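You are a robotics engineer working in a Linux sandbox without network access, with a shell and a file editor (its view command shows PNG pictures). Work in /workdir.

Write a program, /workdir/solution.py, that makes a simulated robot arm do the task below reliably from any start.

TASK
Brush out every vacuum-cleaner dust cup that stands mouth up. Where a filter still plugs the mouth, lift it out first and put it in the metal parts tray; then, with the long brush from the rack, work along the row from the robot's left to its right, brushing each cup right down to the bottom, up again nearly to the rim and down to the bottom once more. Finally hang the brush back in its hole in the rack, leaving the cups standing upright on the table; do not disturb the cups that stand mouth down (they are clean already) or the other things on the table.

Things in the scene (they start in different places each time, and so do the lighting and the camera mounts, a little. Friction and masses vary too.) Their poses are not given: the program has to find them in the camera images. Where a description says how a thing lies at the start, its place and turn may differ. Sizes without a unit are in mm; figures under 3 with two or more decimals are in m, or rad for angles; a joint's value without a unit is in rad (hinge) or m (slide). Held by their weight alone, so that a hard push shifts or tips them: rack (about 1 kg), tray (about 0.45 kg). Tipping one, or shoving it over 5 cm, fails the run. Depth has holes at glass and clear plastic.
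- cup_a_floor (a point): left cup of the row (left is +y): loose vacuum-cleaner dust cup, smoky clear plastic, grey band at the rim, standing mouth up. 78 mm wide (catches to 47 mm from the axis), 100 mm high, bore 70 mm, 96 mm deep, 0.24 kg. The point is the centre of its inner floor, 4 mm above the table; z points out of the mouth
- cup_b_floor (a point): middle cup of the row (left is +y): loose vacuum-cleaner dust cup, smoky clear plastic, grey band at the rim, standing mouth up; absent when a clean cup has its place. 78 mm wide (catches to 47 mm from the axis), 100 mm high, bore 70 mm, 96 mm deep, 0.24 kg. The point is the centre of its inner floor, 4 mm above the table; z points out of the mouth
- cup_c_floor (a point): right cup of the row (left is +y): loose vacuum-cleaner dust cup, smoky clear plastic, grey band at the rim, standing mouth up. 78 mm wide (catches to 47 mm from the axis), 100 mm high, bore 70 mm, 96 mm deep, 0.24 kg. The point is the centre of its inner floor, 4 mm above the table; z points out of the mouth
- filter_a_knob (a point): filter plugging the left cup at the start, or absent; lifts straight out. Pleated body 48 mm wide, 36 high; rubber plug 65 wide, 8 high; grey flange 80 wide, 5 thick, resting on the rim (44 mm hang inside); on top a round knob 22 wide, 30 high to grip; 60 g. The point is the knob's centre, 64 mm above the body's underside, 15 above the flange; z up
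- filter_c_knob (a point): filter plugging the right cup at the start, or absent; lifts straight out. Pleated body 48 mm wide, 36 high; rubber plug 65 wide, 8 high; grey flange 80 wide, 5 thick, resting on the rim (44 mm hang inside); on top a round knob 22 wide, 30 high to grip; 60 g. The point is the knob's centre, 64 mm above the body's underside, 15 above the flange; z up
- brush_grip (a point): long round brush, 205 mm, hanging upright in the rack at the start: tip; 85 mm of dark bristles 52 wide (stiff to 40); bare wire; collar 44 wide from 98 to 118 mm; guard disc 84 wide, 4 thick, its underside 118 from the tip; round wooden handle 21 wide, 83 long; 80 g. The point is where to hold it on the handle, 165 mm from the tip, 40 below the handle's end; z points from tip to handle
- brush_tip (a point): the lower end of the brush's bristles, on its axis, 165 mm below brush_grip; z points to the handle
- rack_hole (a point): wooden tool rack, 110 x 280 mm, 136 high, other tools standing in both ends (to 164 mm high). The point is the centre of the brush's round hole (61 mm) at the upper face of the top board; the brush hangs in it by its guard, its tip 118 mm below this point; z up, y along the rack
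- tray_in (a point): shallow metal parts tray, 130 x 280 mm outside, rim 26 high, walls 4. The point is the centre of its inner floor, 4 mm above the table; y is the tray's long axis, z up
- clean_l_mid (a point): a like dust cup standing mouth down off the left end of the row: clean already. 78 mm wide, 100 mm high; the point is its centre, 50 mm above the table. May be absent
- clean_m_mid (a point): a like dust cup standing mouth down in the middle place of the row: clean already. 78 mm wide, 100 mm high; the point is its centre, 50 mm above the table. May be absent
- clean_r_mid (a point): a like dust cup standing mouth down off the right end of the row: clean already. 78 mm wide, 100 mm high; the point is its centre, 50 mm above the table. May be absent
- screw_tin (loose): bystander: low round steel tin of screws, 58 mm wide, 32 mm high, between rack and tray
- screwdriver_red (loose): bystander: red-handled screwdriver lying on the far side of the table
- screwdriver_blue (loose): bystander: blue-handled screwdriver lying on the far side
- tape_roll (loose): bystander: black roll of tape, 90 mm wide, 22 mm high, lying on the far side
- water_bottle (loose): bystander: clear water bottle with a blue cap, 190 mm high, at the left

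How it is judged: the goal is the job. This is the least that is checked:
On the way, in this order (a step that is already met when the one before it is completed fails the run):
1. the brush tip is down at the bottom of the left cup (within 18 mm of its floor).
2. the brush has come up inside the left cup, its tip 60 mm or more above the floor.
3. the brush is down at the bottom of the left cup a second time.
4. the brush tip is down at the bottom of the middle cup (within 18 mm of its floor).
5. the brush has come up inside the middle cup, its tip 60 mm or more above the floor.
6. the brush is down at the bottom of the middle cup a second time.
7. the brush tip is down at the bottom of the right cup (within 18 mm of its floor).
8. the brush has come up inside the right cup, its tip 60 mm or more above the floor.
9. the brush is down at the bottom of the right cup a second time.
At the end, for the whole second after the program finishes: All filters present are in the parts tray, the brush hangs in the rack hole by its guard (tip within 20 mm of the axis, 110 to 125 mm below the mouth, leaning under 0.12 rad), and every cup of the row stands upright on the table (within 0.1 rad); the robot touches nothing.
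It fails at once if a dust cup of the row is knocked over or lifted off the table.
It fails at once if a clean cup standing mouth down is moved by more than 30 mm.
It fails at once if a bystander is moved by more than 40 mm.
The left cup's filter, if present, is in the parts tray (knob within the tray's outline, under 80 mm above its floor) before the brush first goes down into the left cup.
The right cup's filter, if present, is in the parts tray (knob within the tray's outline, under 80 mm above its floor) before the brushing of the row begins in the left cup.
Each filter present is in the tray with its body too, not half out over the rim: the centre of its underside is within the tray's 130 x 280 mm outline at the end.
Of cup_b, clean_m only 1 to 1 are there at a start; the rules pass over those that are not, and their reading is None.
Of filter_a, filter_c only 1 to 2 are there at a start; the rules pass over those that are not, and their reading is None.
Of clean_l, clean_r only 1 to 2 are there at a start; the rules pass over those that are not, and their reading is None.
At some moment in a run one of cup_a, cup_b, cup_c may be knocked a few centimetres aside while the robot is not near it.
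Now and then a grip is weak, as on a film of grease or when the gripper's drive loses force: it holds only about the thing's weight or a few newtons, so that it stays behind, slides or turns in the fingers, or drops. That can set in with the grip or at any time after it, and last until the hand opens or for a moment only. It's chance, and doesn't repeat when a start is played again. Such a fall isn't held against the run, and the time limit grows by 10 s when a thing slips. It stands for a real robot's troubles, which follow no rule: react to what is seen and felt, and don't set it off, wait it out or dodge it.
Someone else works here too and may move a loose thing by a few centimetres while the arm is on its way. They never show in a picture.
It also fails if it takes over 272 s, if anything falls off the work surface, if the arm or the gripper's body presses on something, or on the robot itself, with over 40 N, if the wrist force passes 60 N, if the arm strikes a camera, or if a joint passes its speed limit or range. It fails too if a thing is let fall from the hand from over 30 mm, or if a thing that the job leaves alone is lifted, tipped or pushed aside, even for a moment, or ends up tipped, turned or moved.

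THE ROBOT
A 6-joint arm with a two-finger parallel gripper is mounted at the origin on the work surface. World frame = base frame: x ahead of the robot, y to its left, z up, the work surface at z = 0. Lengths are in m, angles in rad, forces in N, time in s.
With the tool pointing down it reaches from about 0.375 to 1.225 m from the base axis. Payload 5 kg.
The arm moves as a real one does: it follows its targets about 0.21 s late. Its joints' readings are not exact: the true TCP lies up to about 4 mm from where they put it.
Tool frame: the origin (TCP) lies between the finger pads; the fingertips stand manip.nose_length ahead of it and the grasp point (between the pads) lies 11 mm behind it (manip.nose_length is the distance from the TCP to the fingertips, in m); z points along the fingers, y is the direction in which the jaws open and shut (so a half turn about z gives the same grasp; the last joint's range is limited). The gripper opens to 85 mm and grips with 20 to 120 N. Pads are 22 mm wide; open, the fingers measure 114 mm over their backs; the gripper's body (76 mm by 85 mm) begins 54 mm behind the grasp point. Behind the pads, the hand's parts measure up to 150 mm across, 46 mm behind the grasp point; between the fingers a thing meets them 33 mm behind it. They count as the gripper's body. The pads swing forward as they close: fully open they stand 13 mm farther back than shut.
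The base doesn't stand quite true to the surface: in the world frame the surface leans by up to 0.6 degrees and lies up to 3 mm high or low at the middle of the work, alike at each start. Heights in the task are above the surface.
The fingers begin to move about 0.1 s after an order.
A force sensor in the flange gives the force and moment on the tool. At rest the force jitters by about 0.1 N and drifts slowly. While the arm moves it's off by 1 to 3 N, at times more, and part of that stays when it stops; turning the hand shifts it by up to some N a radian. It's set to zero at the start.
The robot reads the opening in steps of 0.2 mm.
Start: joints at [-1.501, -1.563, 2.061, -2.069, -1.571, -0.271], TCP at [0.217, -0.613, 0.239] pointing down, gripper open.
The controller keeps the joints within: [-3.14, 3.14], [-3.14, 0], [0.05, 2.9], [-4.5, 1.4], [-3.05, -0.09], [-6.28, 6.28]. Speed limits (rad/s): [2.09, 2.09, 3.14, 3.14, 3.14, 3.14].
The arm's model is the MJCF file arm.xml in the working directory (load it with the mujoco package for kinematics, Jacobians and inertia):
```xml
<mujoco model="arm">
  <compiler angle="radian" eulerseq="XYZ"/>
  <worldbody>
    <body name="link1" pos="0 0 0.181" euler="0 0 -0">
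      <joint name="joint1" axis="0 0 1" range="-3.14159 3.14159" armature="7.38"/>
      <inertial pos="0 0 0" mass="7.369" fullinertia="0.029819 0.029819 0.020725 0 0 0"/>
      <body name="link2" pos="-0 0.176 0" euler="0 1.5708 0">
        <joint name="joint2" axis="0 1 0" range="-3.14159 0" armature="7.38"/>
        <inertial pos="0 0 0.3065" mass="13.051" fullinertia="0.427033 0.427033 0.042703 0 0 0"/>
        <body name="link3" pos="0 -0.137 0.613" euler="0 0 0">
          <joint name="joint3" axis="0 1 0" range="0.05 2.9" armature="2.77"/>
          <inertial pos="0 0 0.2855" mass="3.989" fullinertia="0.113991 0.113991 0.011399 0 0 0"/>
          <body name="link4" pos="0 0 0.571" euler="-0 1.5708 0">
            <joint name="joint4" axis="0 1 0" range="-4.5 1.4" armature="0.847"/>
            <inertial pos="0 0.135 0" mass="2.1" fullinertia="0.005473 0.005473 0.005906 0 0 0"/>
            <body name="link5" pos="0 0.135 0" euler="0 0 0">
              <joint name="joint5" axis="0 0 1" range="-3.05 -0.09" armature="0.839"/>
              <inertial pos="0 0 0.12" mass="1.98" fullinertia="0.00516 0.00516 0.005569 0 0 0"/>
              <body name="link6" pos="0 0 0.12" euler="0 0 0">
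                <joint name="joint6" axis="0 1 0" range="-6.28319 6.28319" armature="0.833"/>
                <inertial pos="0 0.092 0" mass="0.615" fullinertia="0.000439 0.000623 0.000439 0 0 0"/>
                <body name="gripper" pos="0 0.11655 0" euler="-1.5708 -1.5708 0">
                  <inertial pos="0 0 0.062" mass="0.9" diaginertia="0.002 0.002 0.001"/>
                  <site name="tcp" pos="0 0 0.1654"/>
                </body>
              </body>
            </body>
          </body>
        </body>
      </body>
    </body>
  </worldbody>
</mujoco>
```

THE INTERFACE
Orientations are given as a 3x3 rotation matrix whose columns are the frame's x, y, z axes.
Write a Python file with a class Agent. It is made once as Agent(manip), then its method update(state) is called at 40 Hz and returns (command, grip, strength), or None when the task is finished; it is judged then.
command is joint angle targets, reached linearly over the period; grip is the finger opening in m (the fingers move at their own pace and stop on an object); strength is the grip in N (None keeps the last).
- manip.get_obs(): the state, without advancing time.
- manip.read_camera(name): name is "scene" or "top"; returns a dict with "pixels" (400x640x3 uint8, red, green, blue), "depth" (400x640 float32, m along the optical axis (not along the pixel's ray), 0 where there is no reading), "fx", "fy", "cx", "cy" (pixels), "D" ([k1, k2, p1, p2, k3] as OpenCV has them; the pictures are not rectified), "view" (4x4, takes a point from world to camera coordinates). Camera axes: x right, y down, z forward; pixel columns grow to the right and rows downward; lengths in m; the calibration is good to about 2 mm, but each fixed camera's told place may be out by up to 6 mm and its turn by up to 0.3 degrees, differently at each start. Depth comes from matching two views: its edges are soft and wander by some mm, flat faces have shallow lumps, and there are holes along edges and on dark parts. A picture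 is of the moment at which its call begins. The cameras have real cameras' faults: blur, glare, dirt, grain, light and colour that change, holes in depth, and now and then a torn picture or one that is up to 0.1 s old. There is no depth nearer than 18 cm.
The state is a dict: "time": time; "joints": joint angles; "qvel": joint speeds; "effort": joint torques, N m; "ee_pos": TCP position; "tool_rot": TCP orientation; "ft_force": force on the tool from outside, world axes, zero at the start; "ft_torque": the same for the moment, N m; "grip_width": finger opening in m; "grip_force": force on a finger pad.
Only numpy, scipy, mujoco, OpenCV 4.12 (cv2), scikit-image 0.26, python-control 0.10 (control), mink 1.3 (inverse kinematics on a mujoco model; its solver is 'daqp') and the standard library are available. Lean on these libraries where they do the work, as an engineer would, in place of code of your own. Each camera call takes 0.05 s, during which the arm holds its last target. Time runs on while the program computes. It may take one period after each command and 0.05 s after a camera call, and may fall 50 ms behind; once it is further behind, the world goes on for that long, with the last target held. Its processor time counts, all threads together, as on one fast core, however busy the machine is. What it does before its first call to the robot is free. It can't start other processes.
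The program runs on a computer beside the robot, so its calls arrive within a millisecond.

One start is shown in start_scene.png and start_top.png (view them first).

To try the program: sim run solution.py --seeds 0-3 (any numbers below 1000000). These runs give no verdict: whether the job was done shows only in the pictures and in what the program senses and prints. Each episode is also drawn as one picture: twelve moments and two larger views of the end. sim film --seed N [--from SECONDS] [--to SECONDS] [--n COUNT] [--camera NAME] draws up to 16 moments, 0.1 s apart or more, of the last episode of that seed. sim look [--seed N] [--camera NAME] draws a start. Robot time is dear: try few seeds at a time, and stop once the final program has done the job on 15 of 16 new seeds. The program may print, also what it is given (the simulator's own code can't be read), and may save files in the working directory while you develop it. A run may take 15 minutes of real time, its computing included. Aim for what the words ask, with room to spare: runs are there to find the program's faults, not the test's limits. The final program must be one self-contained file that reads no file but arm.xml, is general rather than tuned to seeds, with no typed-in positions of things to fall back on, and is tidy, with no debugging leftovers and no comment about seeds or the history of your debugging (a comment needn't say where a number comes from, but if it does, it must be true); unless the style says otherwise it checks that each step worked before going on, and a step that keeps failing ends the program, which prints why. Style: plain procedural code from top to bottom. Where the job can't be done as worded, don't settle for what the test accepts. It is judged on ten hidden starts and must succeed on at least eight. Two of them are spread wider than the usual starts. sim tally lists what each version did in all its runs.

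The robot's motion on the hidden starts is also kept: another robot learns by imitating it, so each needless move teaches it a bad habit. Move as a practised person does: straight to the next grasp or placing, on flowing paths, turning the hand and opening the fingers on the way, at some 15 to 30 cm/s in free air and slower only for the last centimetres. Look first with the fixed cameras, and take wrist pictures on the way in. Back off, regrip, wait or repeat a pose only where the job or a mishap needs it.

View /workdir/start_scene.png

View /workdir/start_top.png

```bash
cd /workdir; ls -la; sim --help; cat arm.xml | head -5; nproc; python --version
```

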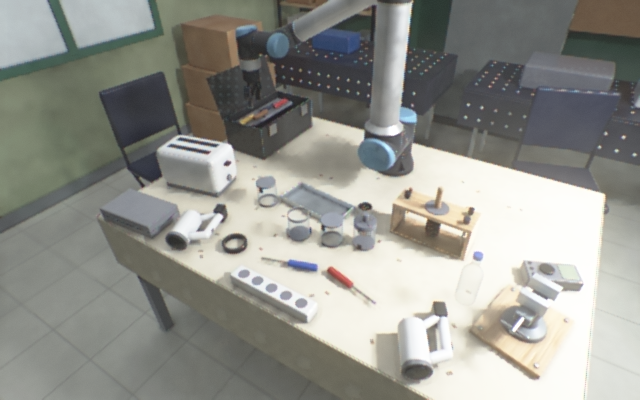

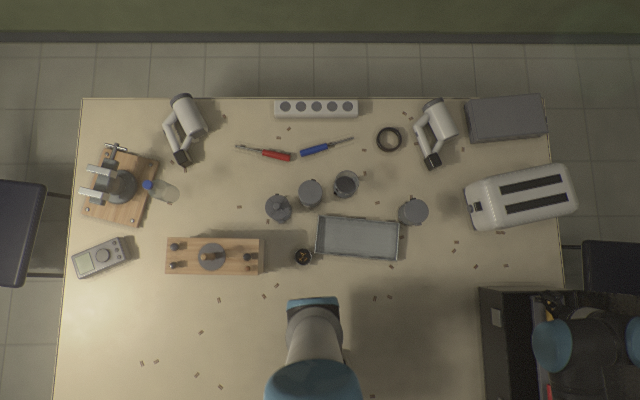

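```text
total 656
drwxr-xr-x  3 agent agent   4096 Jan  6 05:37 .
drwxr-xr-x 23 root  root    4096 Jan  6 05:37 ..
-rw-r--r--  1 agent agent   1916 Jan  1  1970 arm.xml
drwxr-xr-x  2 agent agent   4096 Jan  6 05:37 pics
-rw-r--r--  1 agent agent 311833 Jan  1  1970 start_scene.png
-rw-r--r--  1 agent agent 339157 Jan  1  1970 start_top.png
usage: sim [-h] {run,look,film,tally} ...

positional arguments:
  {run,look,film,tally}

options:
  -h, --help            show this help message and exit
<mujoco model="arm">
  <compiler angle="radian" eulerseq="XYZ"/>
  <worldbody>
    <body name="link1" pos="0 0 0.181" euler="0 0 -0">
      <joint name="joint1" axis="0 0 1" range="-3.14159 3.14159" armature="7.38"/>
4
Python 3.13.15
```

```bash
cd /workdir; for c in run look film tally; do sim $c --help; done; ls pics; python -c "
import cv2
for n,b in (('scene',(230,150,500,290)),('top',(150,140,450,290))):
    im=cv2.imread(f'start_{n}.png')[b[1]:b[3],b[0]:b[2]]
    cv2.imwrite(f'/tmp/{n}.png',cv2.resize(im,None,fx=5,fy=5,interpolation=cv2.INTER_CUBIC))
"; python -c "import matplotlib; print(matplotlib.__version__)"
```

View /tmp/scene.png

View /tmp/top.png

```text
usage: sim run [-h] [--seeds SEEDS] [--film] program

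positional arguments:
  program

options:
  -h, --help     show this help message and exit
  --seeds SEEDS
  --film
usage: sim look [-h] [--seed SEED] [--camera CAMERA]

options:
  -h, --help       show this help message and exit
  --seed SEED
  --camera CAMERA
usage: sim film [-h] [--seed SEED] [--from START] [--to STOP] [--n N]
                [--camera CAMERA]

options:
  -h, --help       show this help message and exit
  --seed SEED
  --from START
  --to STOP
  --n N
  --camera CAMERA
usage: sim tally [-h] [program]

positional arguments:
  program

options:
  -h, --help  show this help message and exit
3.11.2
```

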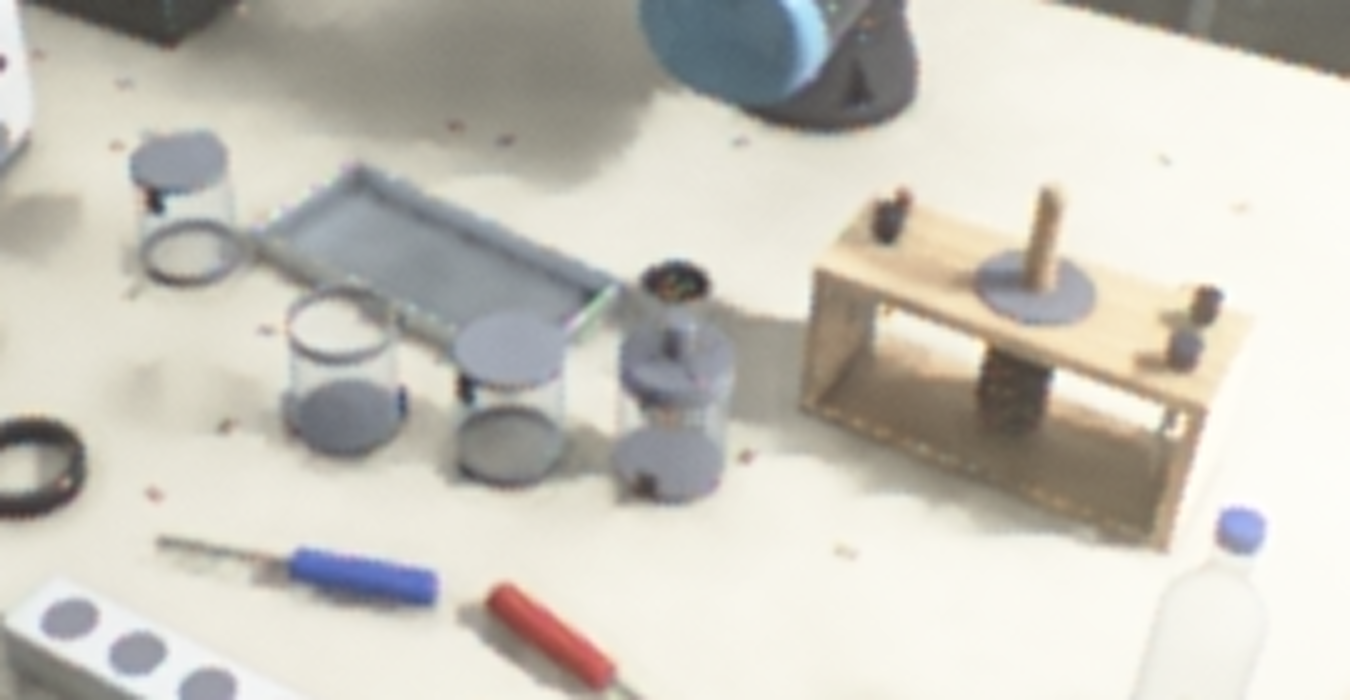

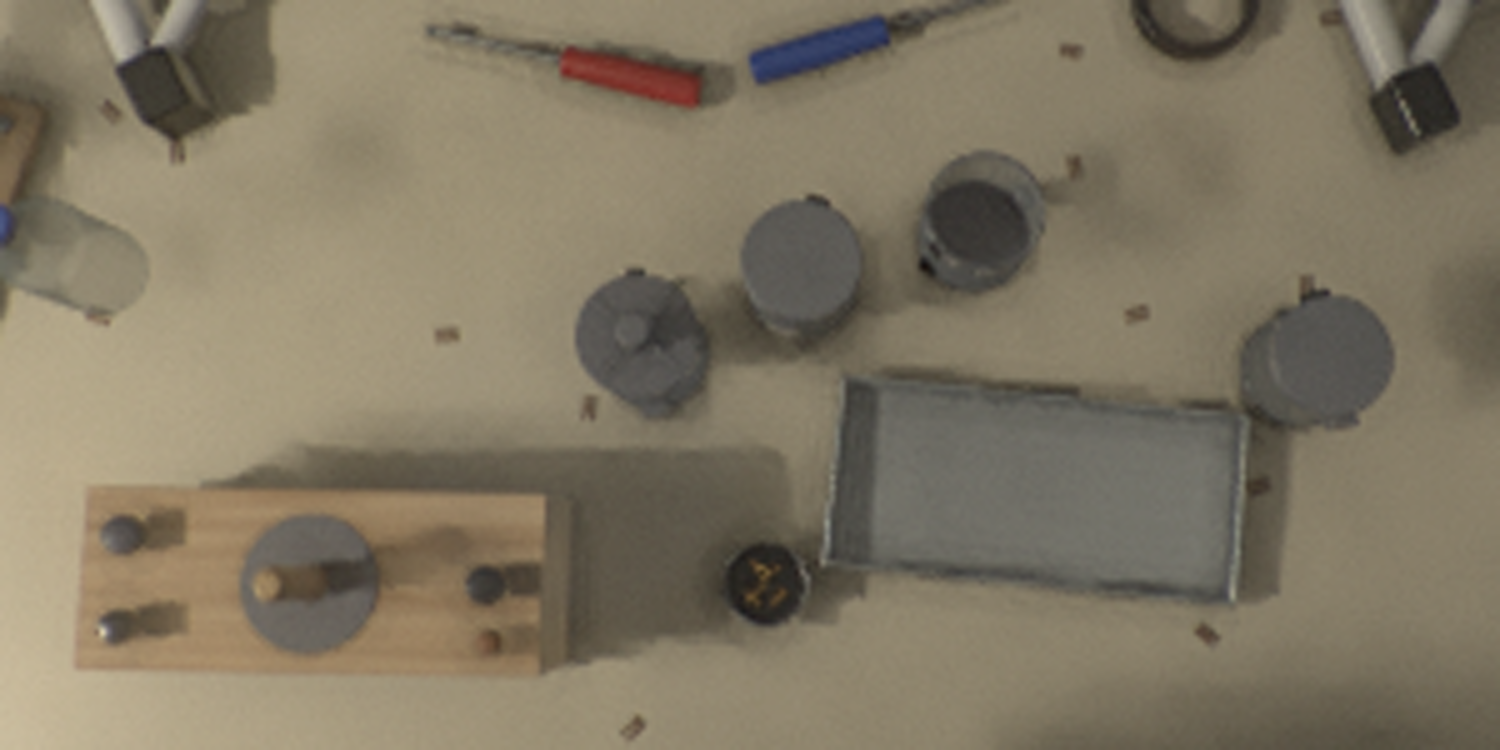

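```bash
cd /workdir; mkdir -p dev data; cat > dev/cap.py <<'E'
import numpy as np, pickle, os, time
class Agent:
    def __init__(s, manip):
        s.m=manip
    def update(s, st):
        fr={n:[s.m.read_camera(n) for _ in range(4)] for n in ('top','scene')}
        k=len([f for f in os.listdir('data') if f.startswith('cap')])
        pickle.dump((st,fr),open(f'data/cap_{time.time():.3f}.pkl','wb'))
        print(st, s.m.nose_length, [a for a in dir(s.m) if a[0]!='_'])
        for n in fr: print({k:v for k,v in fr[n][0].items() if k not in('pixels','depth')}, np.linalg.inv(fr[n][0]['view'])[:3,3])
        return None
E
time sim run dev/cap.py --seeds 0-1; ls data pics
```

```text
seed 0: ran (1.7 s)
  peaks (forces smoothed over 0.04 s; joint_speed as a share of its limit): {'wrist_N': 0.03, 'joint_speed': 0.0}
  printed:
    {'time': 0.0, 'joints': array([-1.50102283, -1.56331255,  2.06124353, -2.0687912 , -1.57080057,
           -0.27105928]), 'qvel': array([ 7.67154682e-04,  4.65070719e-05, -5.52897057e-04,  2.05620906e-05,
            2.12811136e-04,  2.30113602e-05]), 'effort': array([-1.39324562e-01, -4.17359877e+01, -4.15627117e+01, -4.13659426e+00,
           -5.92074202e-03,  2.79366578e-03]), 'ee_pos': array([ 0.21723707, -0.61261601,  0.23932588]), 'tool_rot': array([[ 3.34272082e-01, -9.42476618e-01,  2.17431093e-07],
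           [-9.42476616e-01, -3.34272081e-01, -6.40280511e-05],
           [ 6.04176222e-05,  2.11978662e-05, -9.99999998e-01]]), 'ft_force': array([0., 0., 0.]), 'ft_torque': array([-2.98966499e-05, -4.20655416e-04,  2.54458836e-04]), 'grip_force': 0.0, 'grip_width': 0.08530499999999999} 0.008 ['MotionError', 'get_obs', 'nose_length', 'read_camera']
    {'fx': 366.35, 'fy': 366.46, 'cx': 321.98, 'cy': 193.03, 'D': array([-0.0326 ,  0.03686, -0.00016, -0.00024, -0.01284]), 'view': array([[-0.00730991, -0.99996842, -0.00311781, -0.01325959],
           [-0.98661592,  0.00772014, -0.16287855,  0.58513604],
           [ 0.16289748,  0.00188545, -0.9866412 ,  1.1731388 ],
           [ 0.        ,  0.        ,  0.        ,  1.        ]])} [ 0.38610625 -0.0199884   1.25273184]
    {'fx': 392.13, 'fy': 391.63, 'cx': 325.23, 'cy': 207.35, 'D': array([-0.04974,  0.06047,  0.00043,  0.00074, -0.02034]), 'view': array([[-0.53517517,  0.84464601,  0.01267464,  0.29671158],
           [ 0.52971071,  0.34724153, -0.77384099, -0.20365846],
           [-0.65802287, -0.40742659, -0.63325309,  1.8237563 ],
           [ 0.        ,  0.        ,  0.        ,  1.        ]])} [1.46674609 0.56314924 0.99353933]
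seed 1: ran (1.7 s)
  peaks (forces smoothed over 0.04 s; joint_speed as a share of its limit): {'wrist_N': 0.03, 'joint_speed': 0.0}
  printed:
    {'time': 0.0, 'joints': array([-1.50099516, -1.56328718,  2.06120494, -2.06881875, -1.57079276,
           -0.27098609]), 'qvel': array([ 0.00029978,  0.00037597, -0.00045321,  0.00027372,  0.00151337,
            0.00061273]), 'effort': array([-1.37900064e-01, -4.17446016e+01, -4.15594605e+01, -4.13561873e+00,
            1.33818081e-03,  6.28329535e-03]), 'ee_pos': array([ 0.21725836, -0.61264042,  0.2393373 ]), 'tool_rot': array([[ 3.34229176e-01, -9.42491834e-01,  1.08614569e-05],
           [-9.42491829e-01, -3.34229176e-01, -1.04160631e-04],
           [ 1.01800760e-04,  2.45766874e-05, -9.99999995e-01]]), 'ft_force': array([0., 0., 0.]), 'ft_torque': array([0.00487564, 0.00325024, 0.00183719]), 'grip_force': 0.0, 'grip_width': 0.08530499999999999} 0.008 ['MotionError', 'get_obs', 'nose_length', 'read_camera']
    {'fx': 366.35, 'fy': 366.46, 'cx': 321.98, 'cy': 193.03, 'D': array([-0.0326 ,  0.03686, -0.00016, -0.00024, -0.01284]), 'view': array([[-0.02023884, -0.99976347, -0.00796214,  0.00775137],
           [-0.98516695,  0.0212994 , -0.17027159,  0.57949754],
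           [ 0.1704009 ,  0.00439794, -0.985365  ,  1.19323856],
           [ 0.        ,  0.        ,  0.        ,  1.        ]])} [ 0.36772978 -0.0098412   1.2745092 ]
    {'fx': 392.13, 'fy': 391.63, 'cx': 325.23, 'cy': 207.35, 'D': array([-0.04974,  0.06047,  0.00043,  0.00074, -0.02034]), 'view': array([[-0.51494124,  0.85715814,  0.0107445 ,  0.28406862],
           [ 0.53085936,  0.3287072 , -0.78111453, -0.21049113],
           [-0.67307047, -0.39652427, -0.62429532,  1.80054978],
           [ 0.        ,  0.        ,  0.        ,  1.        ]])} [1.46991673 0.53965991 0.95660494]
2 run
data:
cap_1799213864.449.pkl
cap_1799213864.830.pkl

pics:

real	0m6.460s
user	0m0.022s
sys	0m0.007s
```

```bash
cd /workdir; time sim run dev/cap.py --seeds 2-23 | grep -c ran; ls -l --time-style=full-iso data | head -30; cat > dev/mont.py <<'E'
import pickle,glob,cv2,numpy as np
fs=sorted(glob.glob('data/cap*'))
for n,b in (('scene',(190,130,550,310)),('top',(120,120,480,300))):
  for h in range(2):
    ims=[]
    for i,f in list(enumerate(fs))[h*12:h*12+12]:
        st,fr=pickle.load(open(f,'rb'))
        im=fr[n][0]['pixels'][b[1]:b[3],b[0]:b[2],::-1]
        im=cv2.resize(im,None,fx=1.8,fy=1.8,interpolation=cv2.INTER_CUBIC)
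        cv2.putText(im,str(i),(5,20),0,.7,(0,0,255),2);ims.append(im)
    cv2.imwrite(f'/tmp/{n}{h}.png',np.vstack([np.hstack(ims[r*3:r*3+3]) for r in range(4)]))
E
python dev/mont.py
```

View /tmp/top0.png

View /tmp/scene0.png

View /tmp/top1.png

```text
22
total 336096
-rw-r--r-- 1 agent agent 14339920 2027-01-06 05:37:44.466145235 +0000 cap_1799213864.449.pkl
-rw-r--r-- 1 agent agent 14339920 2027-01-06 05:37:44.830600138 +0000 cap_1799213864.830.pkl
-rw-r--r-- 1 agent agent 14339920 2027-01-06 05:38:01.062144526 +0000 cap_1799213881.045.pkl
-rw-r--r-- 1 agent agent 14339920 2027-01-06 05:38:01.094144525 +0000 cap_1799213881.068.pkl
-rw-r--r-- 1 agent agent 14339920 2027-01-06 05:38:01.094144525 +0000 cap_1799213881.071.pkl
-rw-r--r-- 1 agent agent 14339920 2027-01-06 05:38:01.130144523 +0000 cap_1799213881.111.pkl
-rw-r--r-- 1 agent agent 14339920 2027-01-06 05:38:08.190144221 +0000 cap_1799213888.187.pkl
-rw-r--r-- 1 agent agent 14339920 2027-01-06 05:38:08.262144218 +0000 cap_1799213888.236.pkl
-rw-r--r-- 1 agent agent 14339920 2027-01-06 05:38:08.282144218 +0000 cap_1799213888.278.pkl
-rw-r--r-- 1 agent agent 14339920 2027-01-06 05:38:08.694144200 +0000 cap_1799213888.692.pkl
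-rw-r--r-- 1 agent agent 14339920 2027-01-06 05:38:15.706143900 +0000 cap_1799213895.682.pkl
-rw-r--r-- 1 agent agent 14339920 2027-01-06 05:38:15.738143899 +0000 cap_1799213895.724.pkl
-rw-r--r-- 1 agent agent 14339920 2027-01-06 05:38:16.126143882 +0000 cap_1799213896.116.pkl
-rw-r--r-- 1 agent agent 14339920 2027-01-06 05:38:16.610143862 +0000 cap_1799213896.606.pkl
-rw-r--r-- 1 agent agent 14339920 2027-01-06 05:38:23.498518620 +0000 cap_1799213903.492.pkl
-rw-r--r-- 1 agent agent 14339920 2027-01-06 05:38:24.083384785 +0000 cap_1799213904.083.pkl
-rw-r--r-- 1 agent agent 14339920 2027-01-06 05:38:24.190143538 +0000 cap_1799213904.189.pkl
-rw-r--r-- 1 agent agent 14339920 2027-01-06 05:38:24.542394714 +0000 cap_1799213904.542.pkl
-rw-r--r-- 1 agent agent 14339920 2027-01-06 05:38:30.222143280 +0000 cap_1799213910.205.pkl
-rw-r--r-- 1 agent agent 14339920 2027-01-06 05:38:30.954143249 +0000 cap_1799213910.949.pkl
-rw-r--r-- 1 agent agent 14339920 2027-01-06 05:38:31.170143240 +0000 cap_1799213911.167.pkl
-rw-r--r-- 1 agent agent 14339920 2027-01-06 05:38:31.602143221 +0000 cap_1799213911.601.pkl
-rw-r--r-- 1 agent agent 14339920 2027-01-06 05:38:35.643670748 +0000 cap_1799213915.643.pkl
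-rw-r--r-- 1 agent agent 14339920 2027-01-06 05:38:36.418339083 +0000 cap_1799213916.418.pkl

real	0m43.183s
user	0m0.030s
sys	0m0.008s
```

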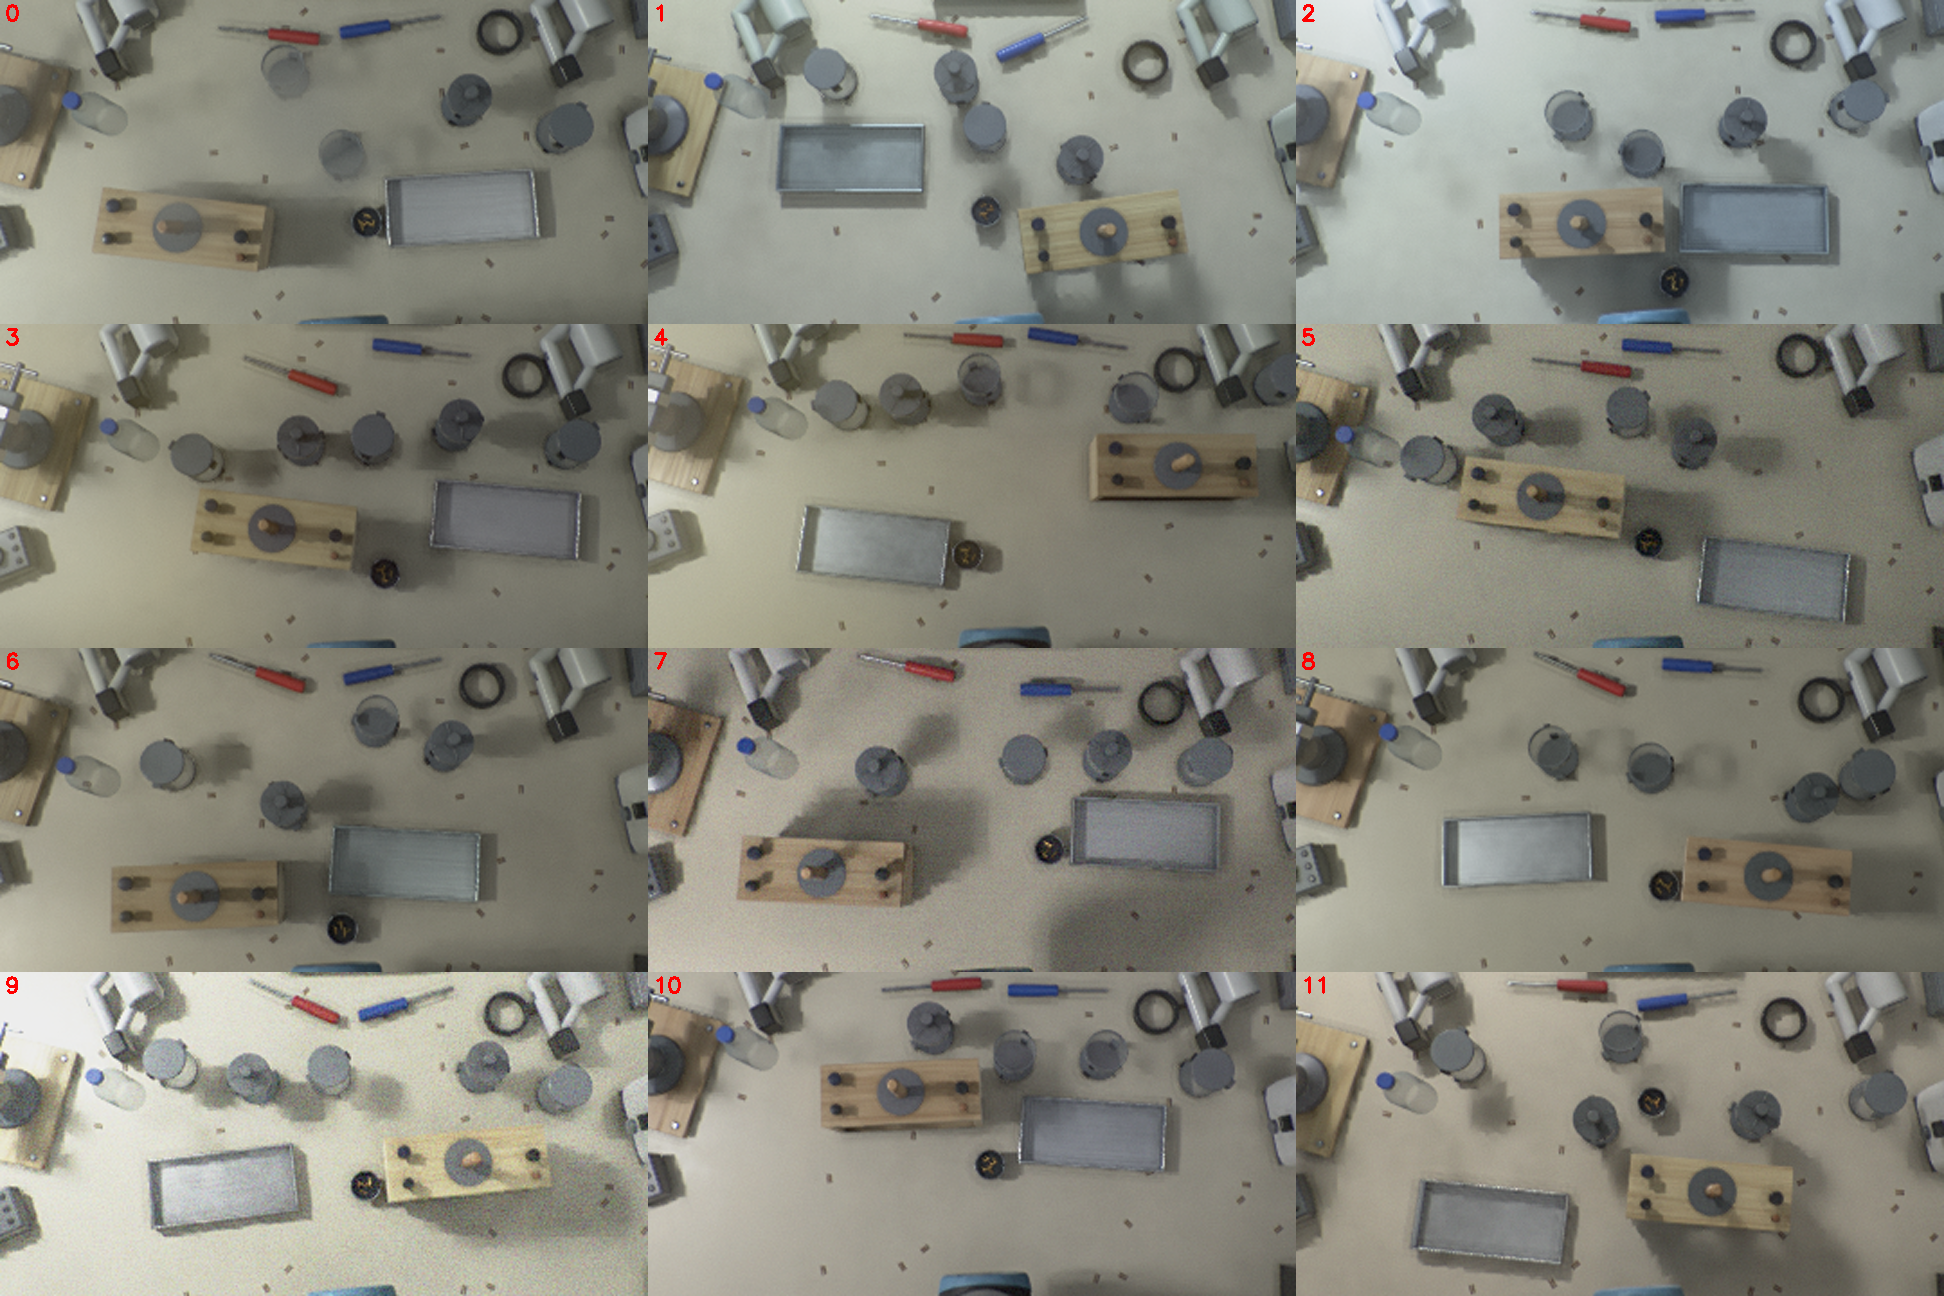

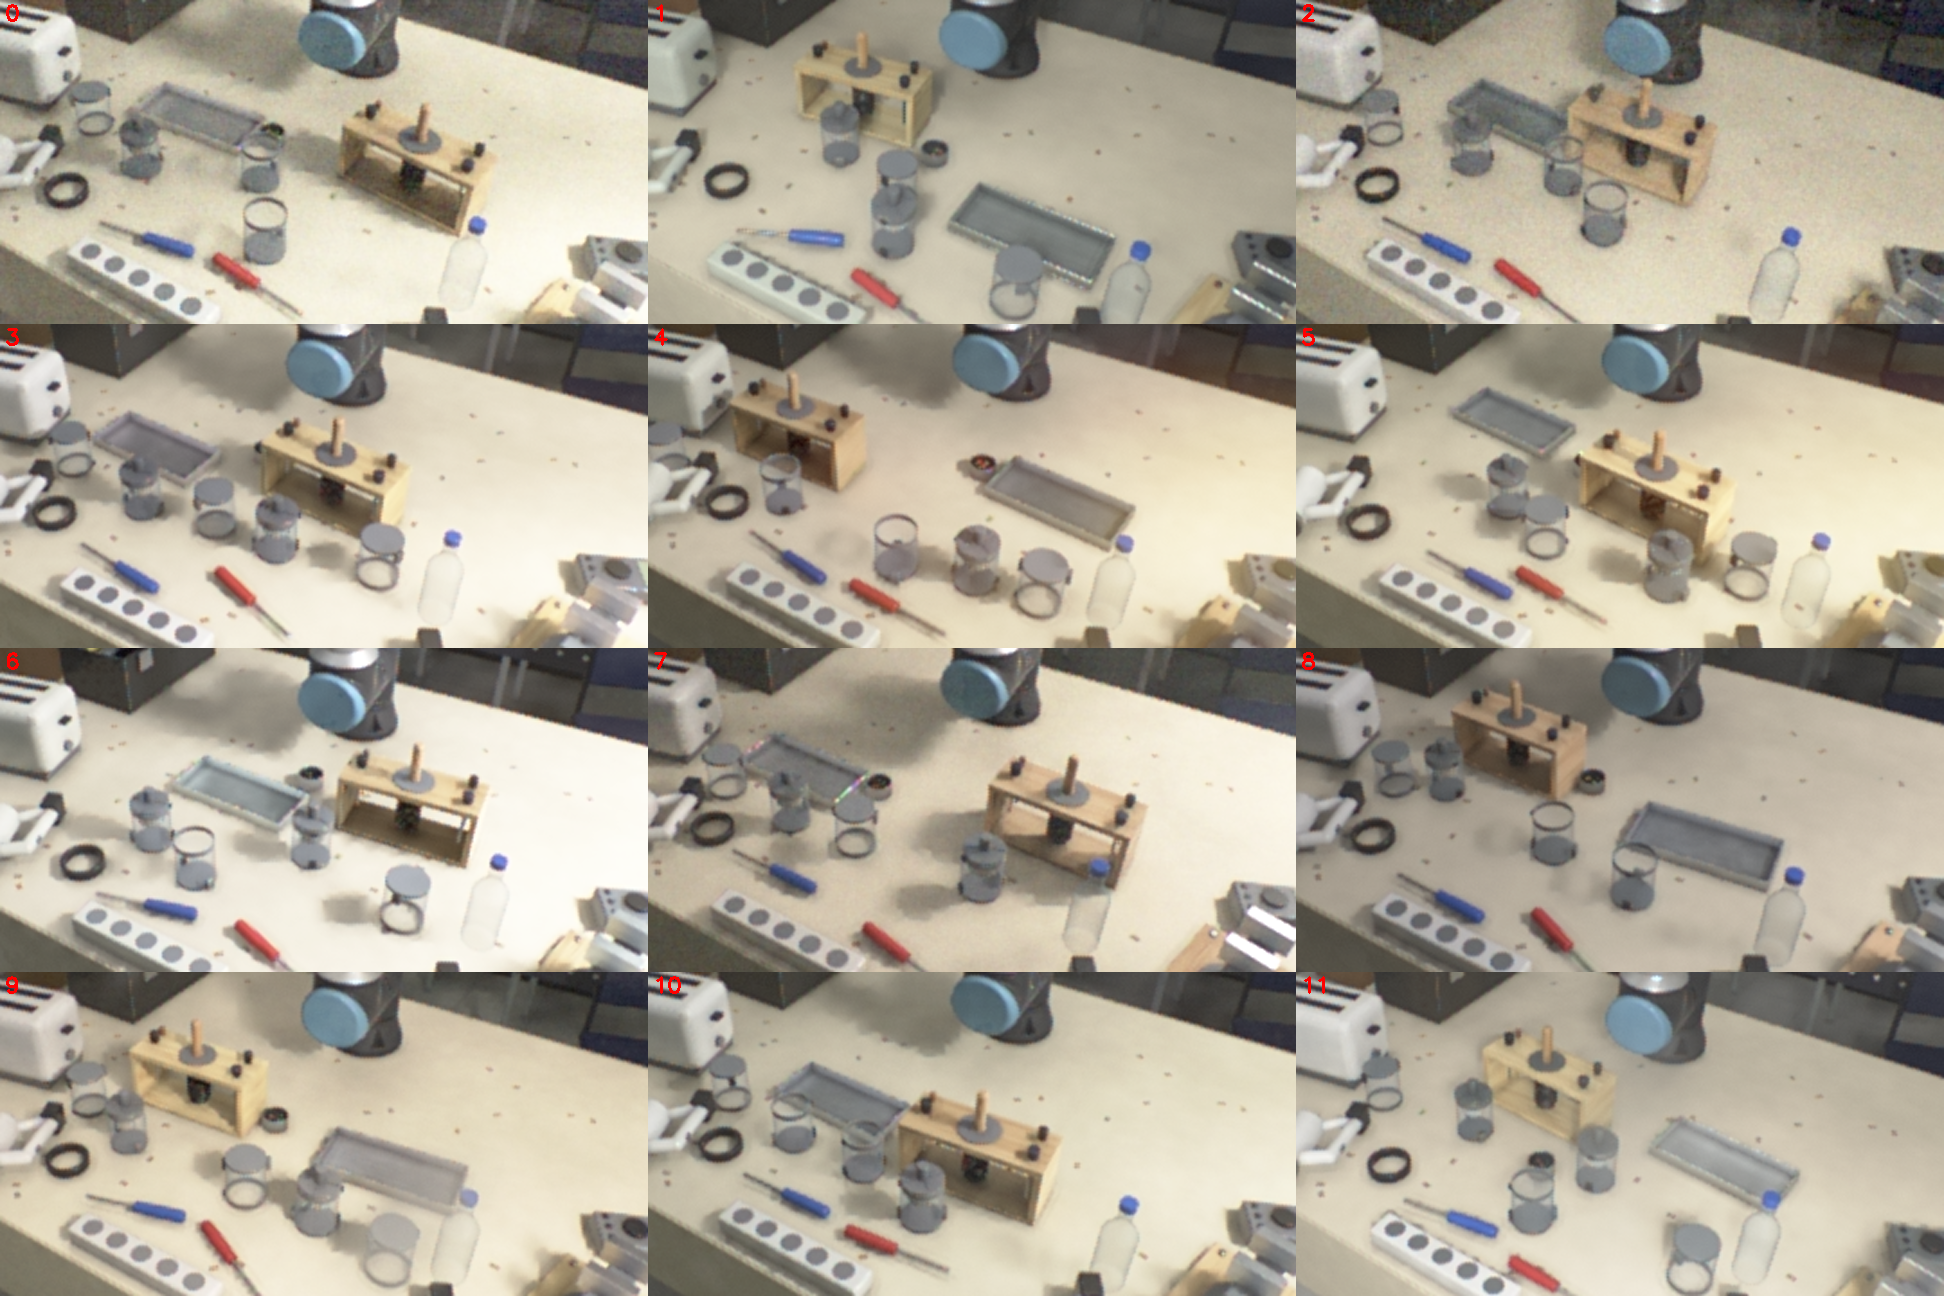

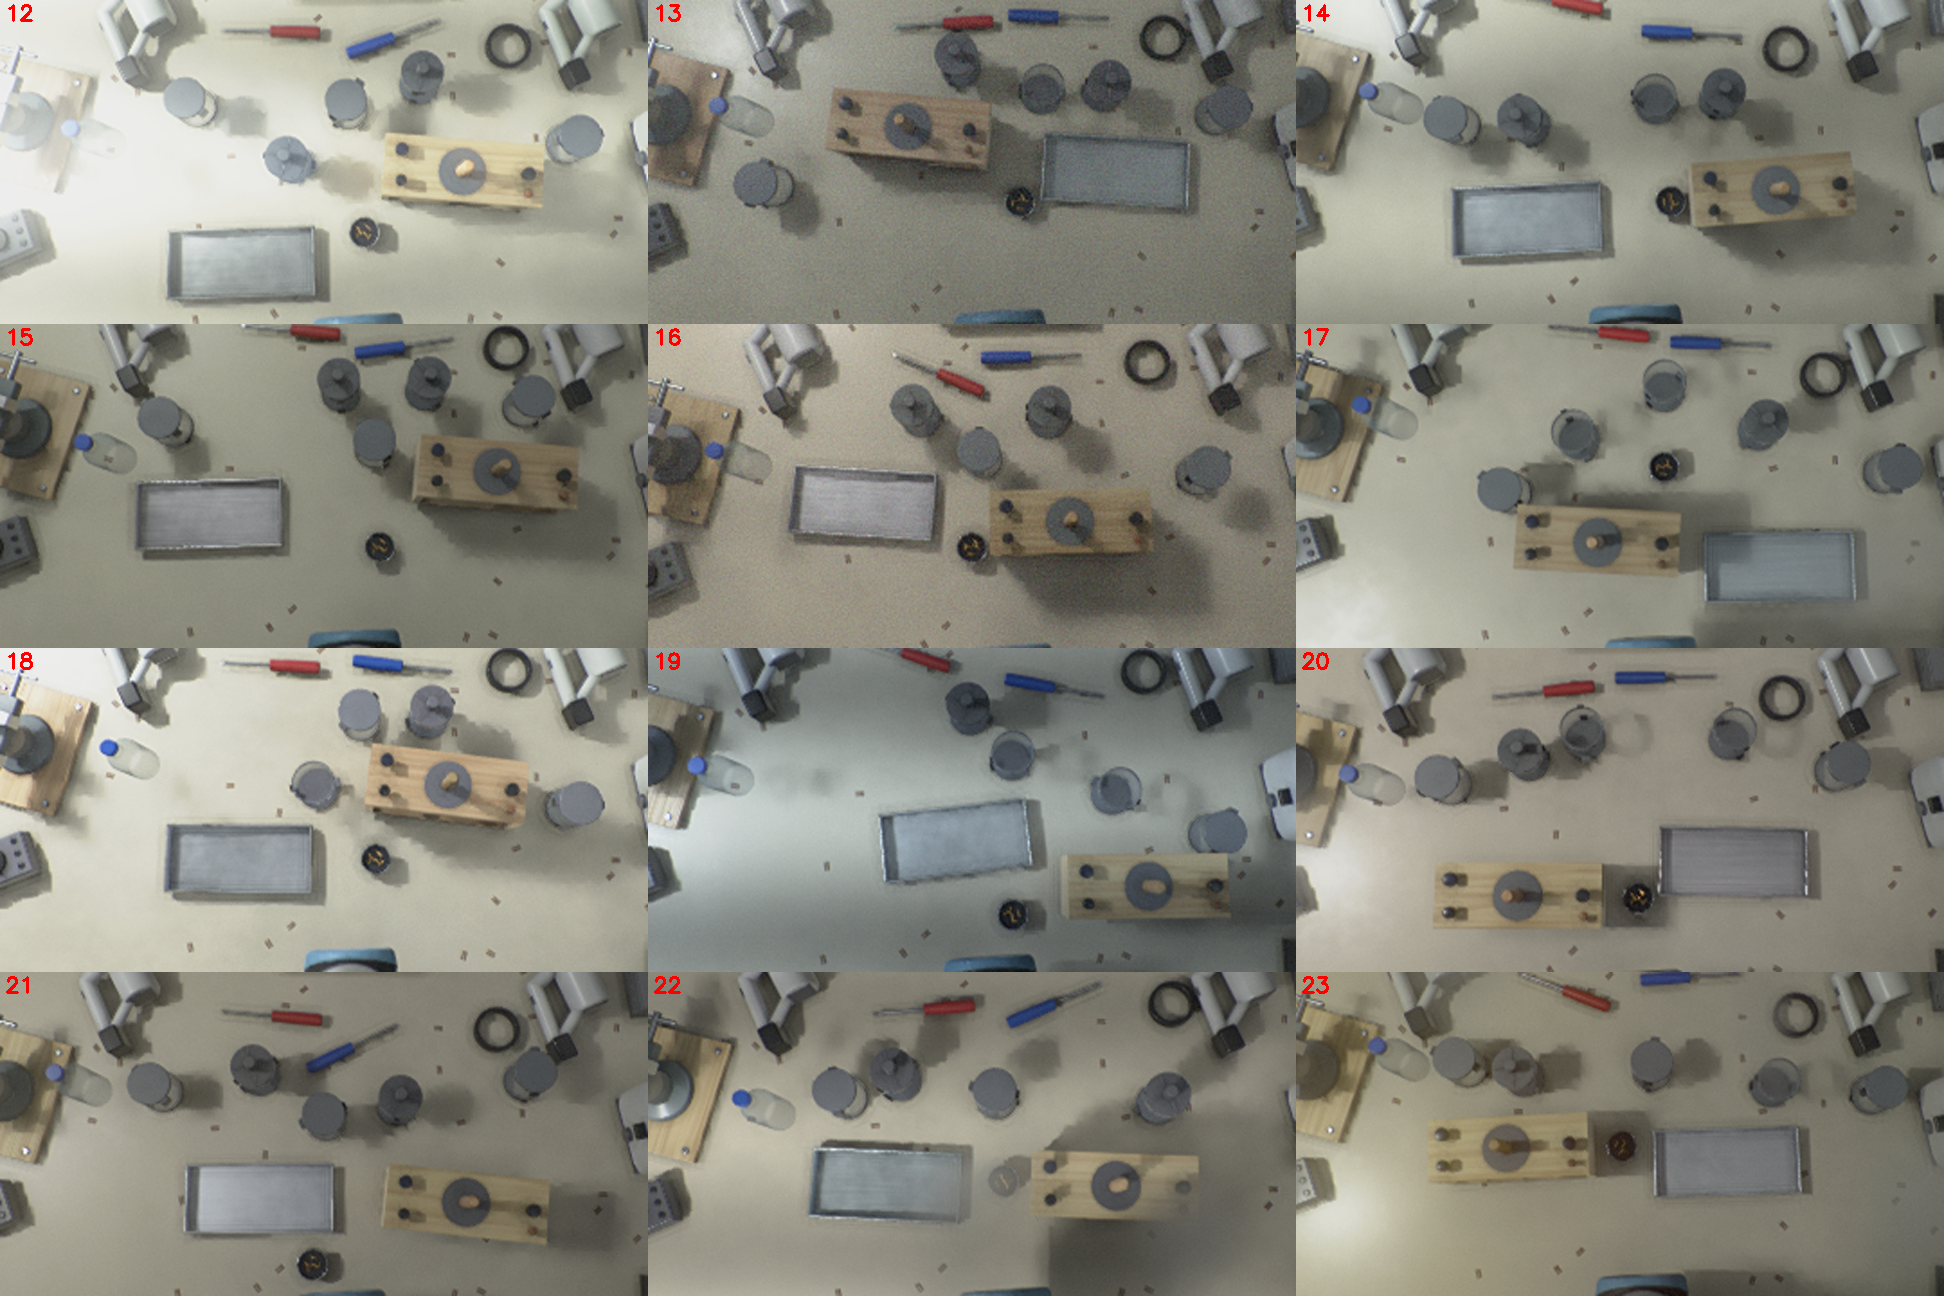

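```bash
cd /workdir; cat > dev/util.py <<'E'
import pickle,glob,cv2,numpy as np
fs=sorted(glob.glob('/workdir/data/cap*'))
def load(i): return pickle.load(open(fs[i],'rb'))[1]
def K(c): return np.array([[c['fx'],0,c['cx']],[0,c['fy'],c['cy']],[0,0,1]])
def cloud(c,d=None):
    u,v=np.meshgrid(np.arange(640.),np.arange(400.))
    n=cv2.undistortPoints(np.stack([u,v],-1).reshape(-1,1,2),K(c),c['D']).reshape(400,640,2)
    d=c['depth'] if d is None else d
    P=np.dstack([n*d[...,None],d]);T=np.linalg.inv(c['view'])
    W=P@T[:3,:3].T+T[:3,3];W[d<=0]=np.nan
    return W
E
cat > dev/h.py <<'E'
from util import *
rows=[]
for i in (0,4,12,13):
    fr=load(i);r=[]
    for n,b in (('top',(150,120,470,280)),('scene',(190,140,510,300))):
        W=cloud(fr[n][0]);z=W[b[1]:b[3],b[0]:b[2],2]
        im=cv2.applyColorMap(np.clip((np.nan_to_num(z)+.02)/.2*255,0,255).astype(np.uint8),cv2.COLORMAP_TURBO);im[np.isnan(z)]=255
        r.append(cv2.resize(im,None,fx=3,fy=3,interpolation=cv2.INTER_NEAREST))
        D=np.array([c['depth'] for c in fr[n]])[:,b[1]:b[3],b[0]:b[2]];ok=(D>0).all(0)
        print(i,n,np.median(D.std(0)[ok]),np.nanmedian(z),np.nanpercentile(z,[16,50]),(D>0).mean(),ok.mean(),(D>0).any(0).mean())
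    rows.append(np.hstack(r))
cv2.imwrite('/tmp/h.png',np.vstack(rows))
E
cd dev; python h.py
```

View /tmp/h.png

```text
0 top 0.0023054332 -0.003808180362954383 [-0.00855683 -0.00380818] 0.9544580078125 0.92640625 0.9707421875
0 scene 0.0035659224 0.007683078684791511 [0.00080214 0.00768308] 0.898203125 0.85767578125 0.928046875
4 top 0.0023495378 -0.00235953464565708 [-0.00678142 -0.00235953] 0.9514453125 0.92435546875 0.9670703125
4 scene 0.0035511295 -0.0019861341452414027 [-0.00802053 -0.00198613] 0.891494140625 0.85705078125 0.91853515625
12 top 0.0023773233 0.0027378609888450978 [-0.00219091  0.00273786] 0.957607421875 0.928671875 0.9756640625
12 scene 0.0034991598 0.006944992350340962 [0.00053336 0.00694499] 0.8807177734375 0.83818359375 0.91484375
13 top 0.0023419869 -0.000869633620920629 [-0.00599777 -0.00086963] 0.952978515625 0.92388671875 0.97033203125
13 scene 0.0036232676 -0.003026490872950316 [-0.00984701 -0.00302649] 0.8829931640625 0.84142578125 0.91576171875
```

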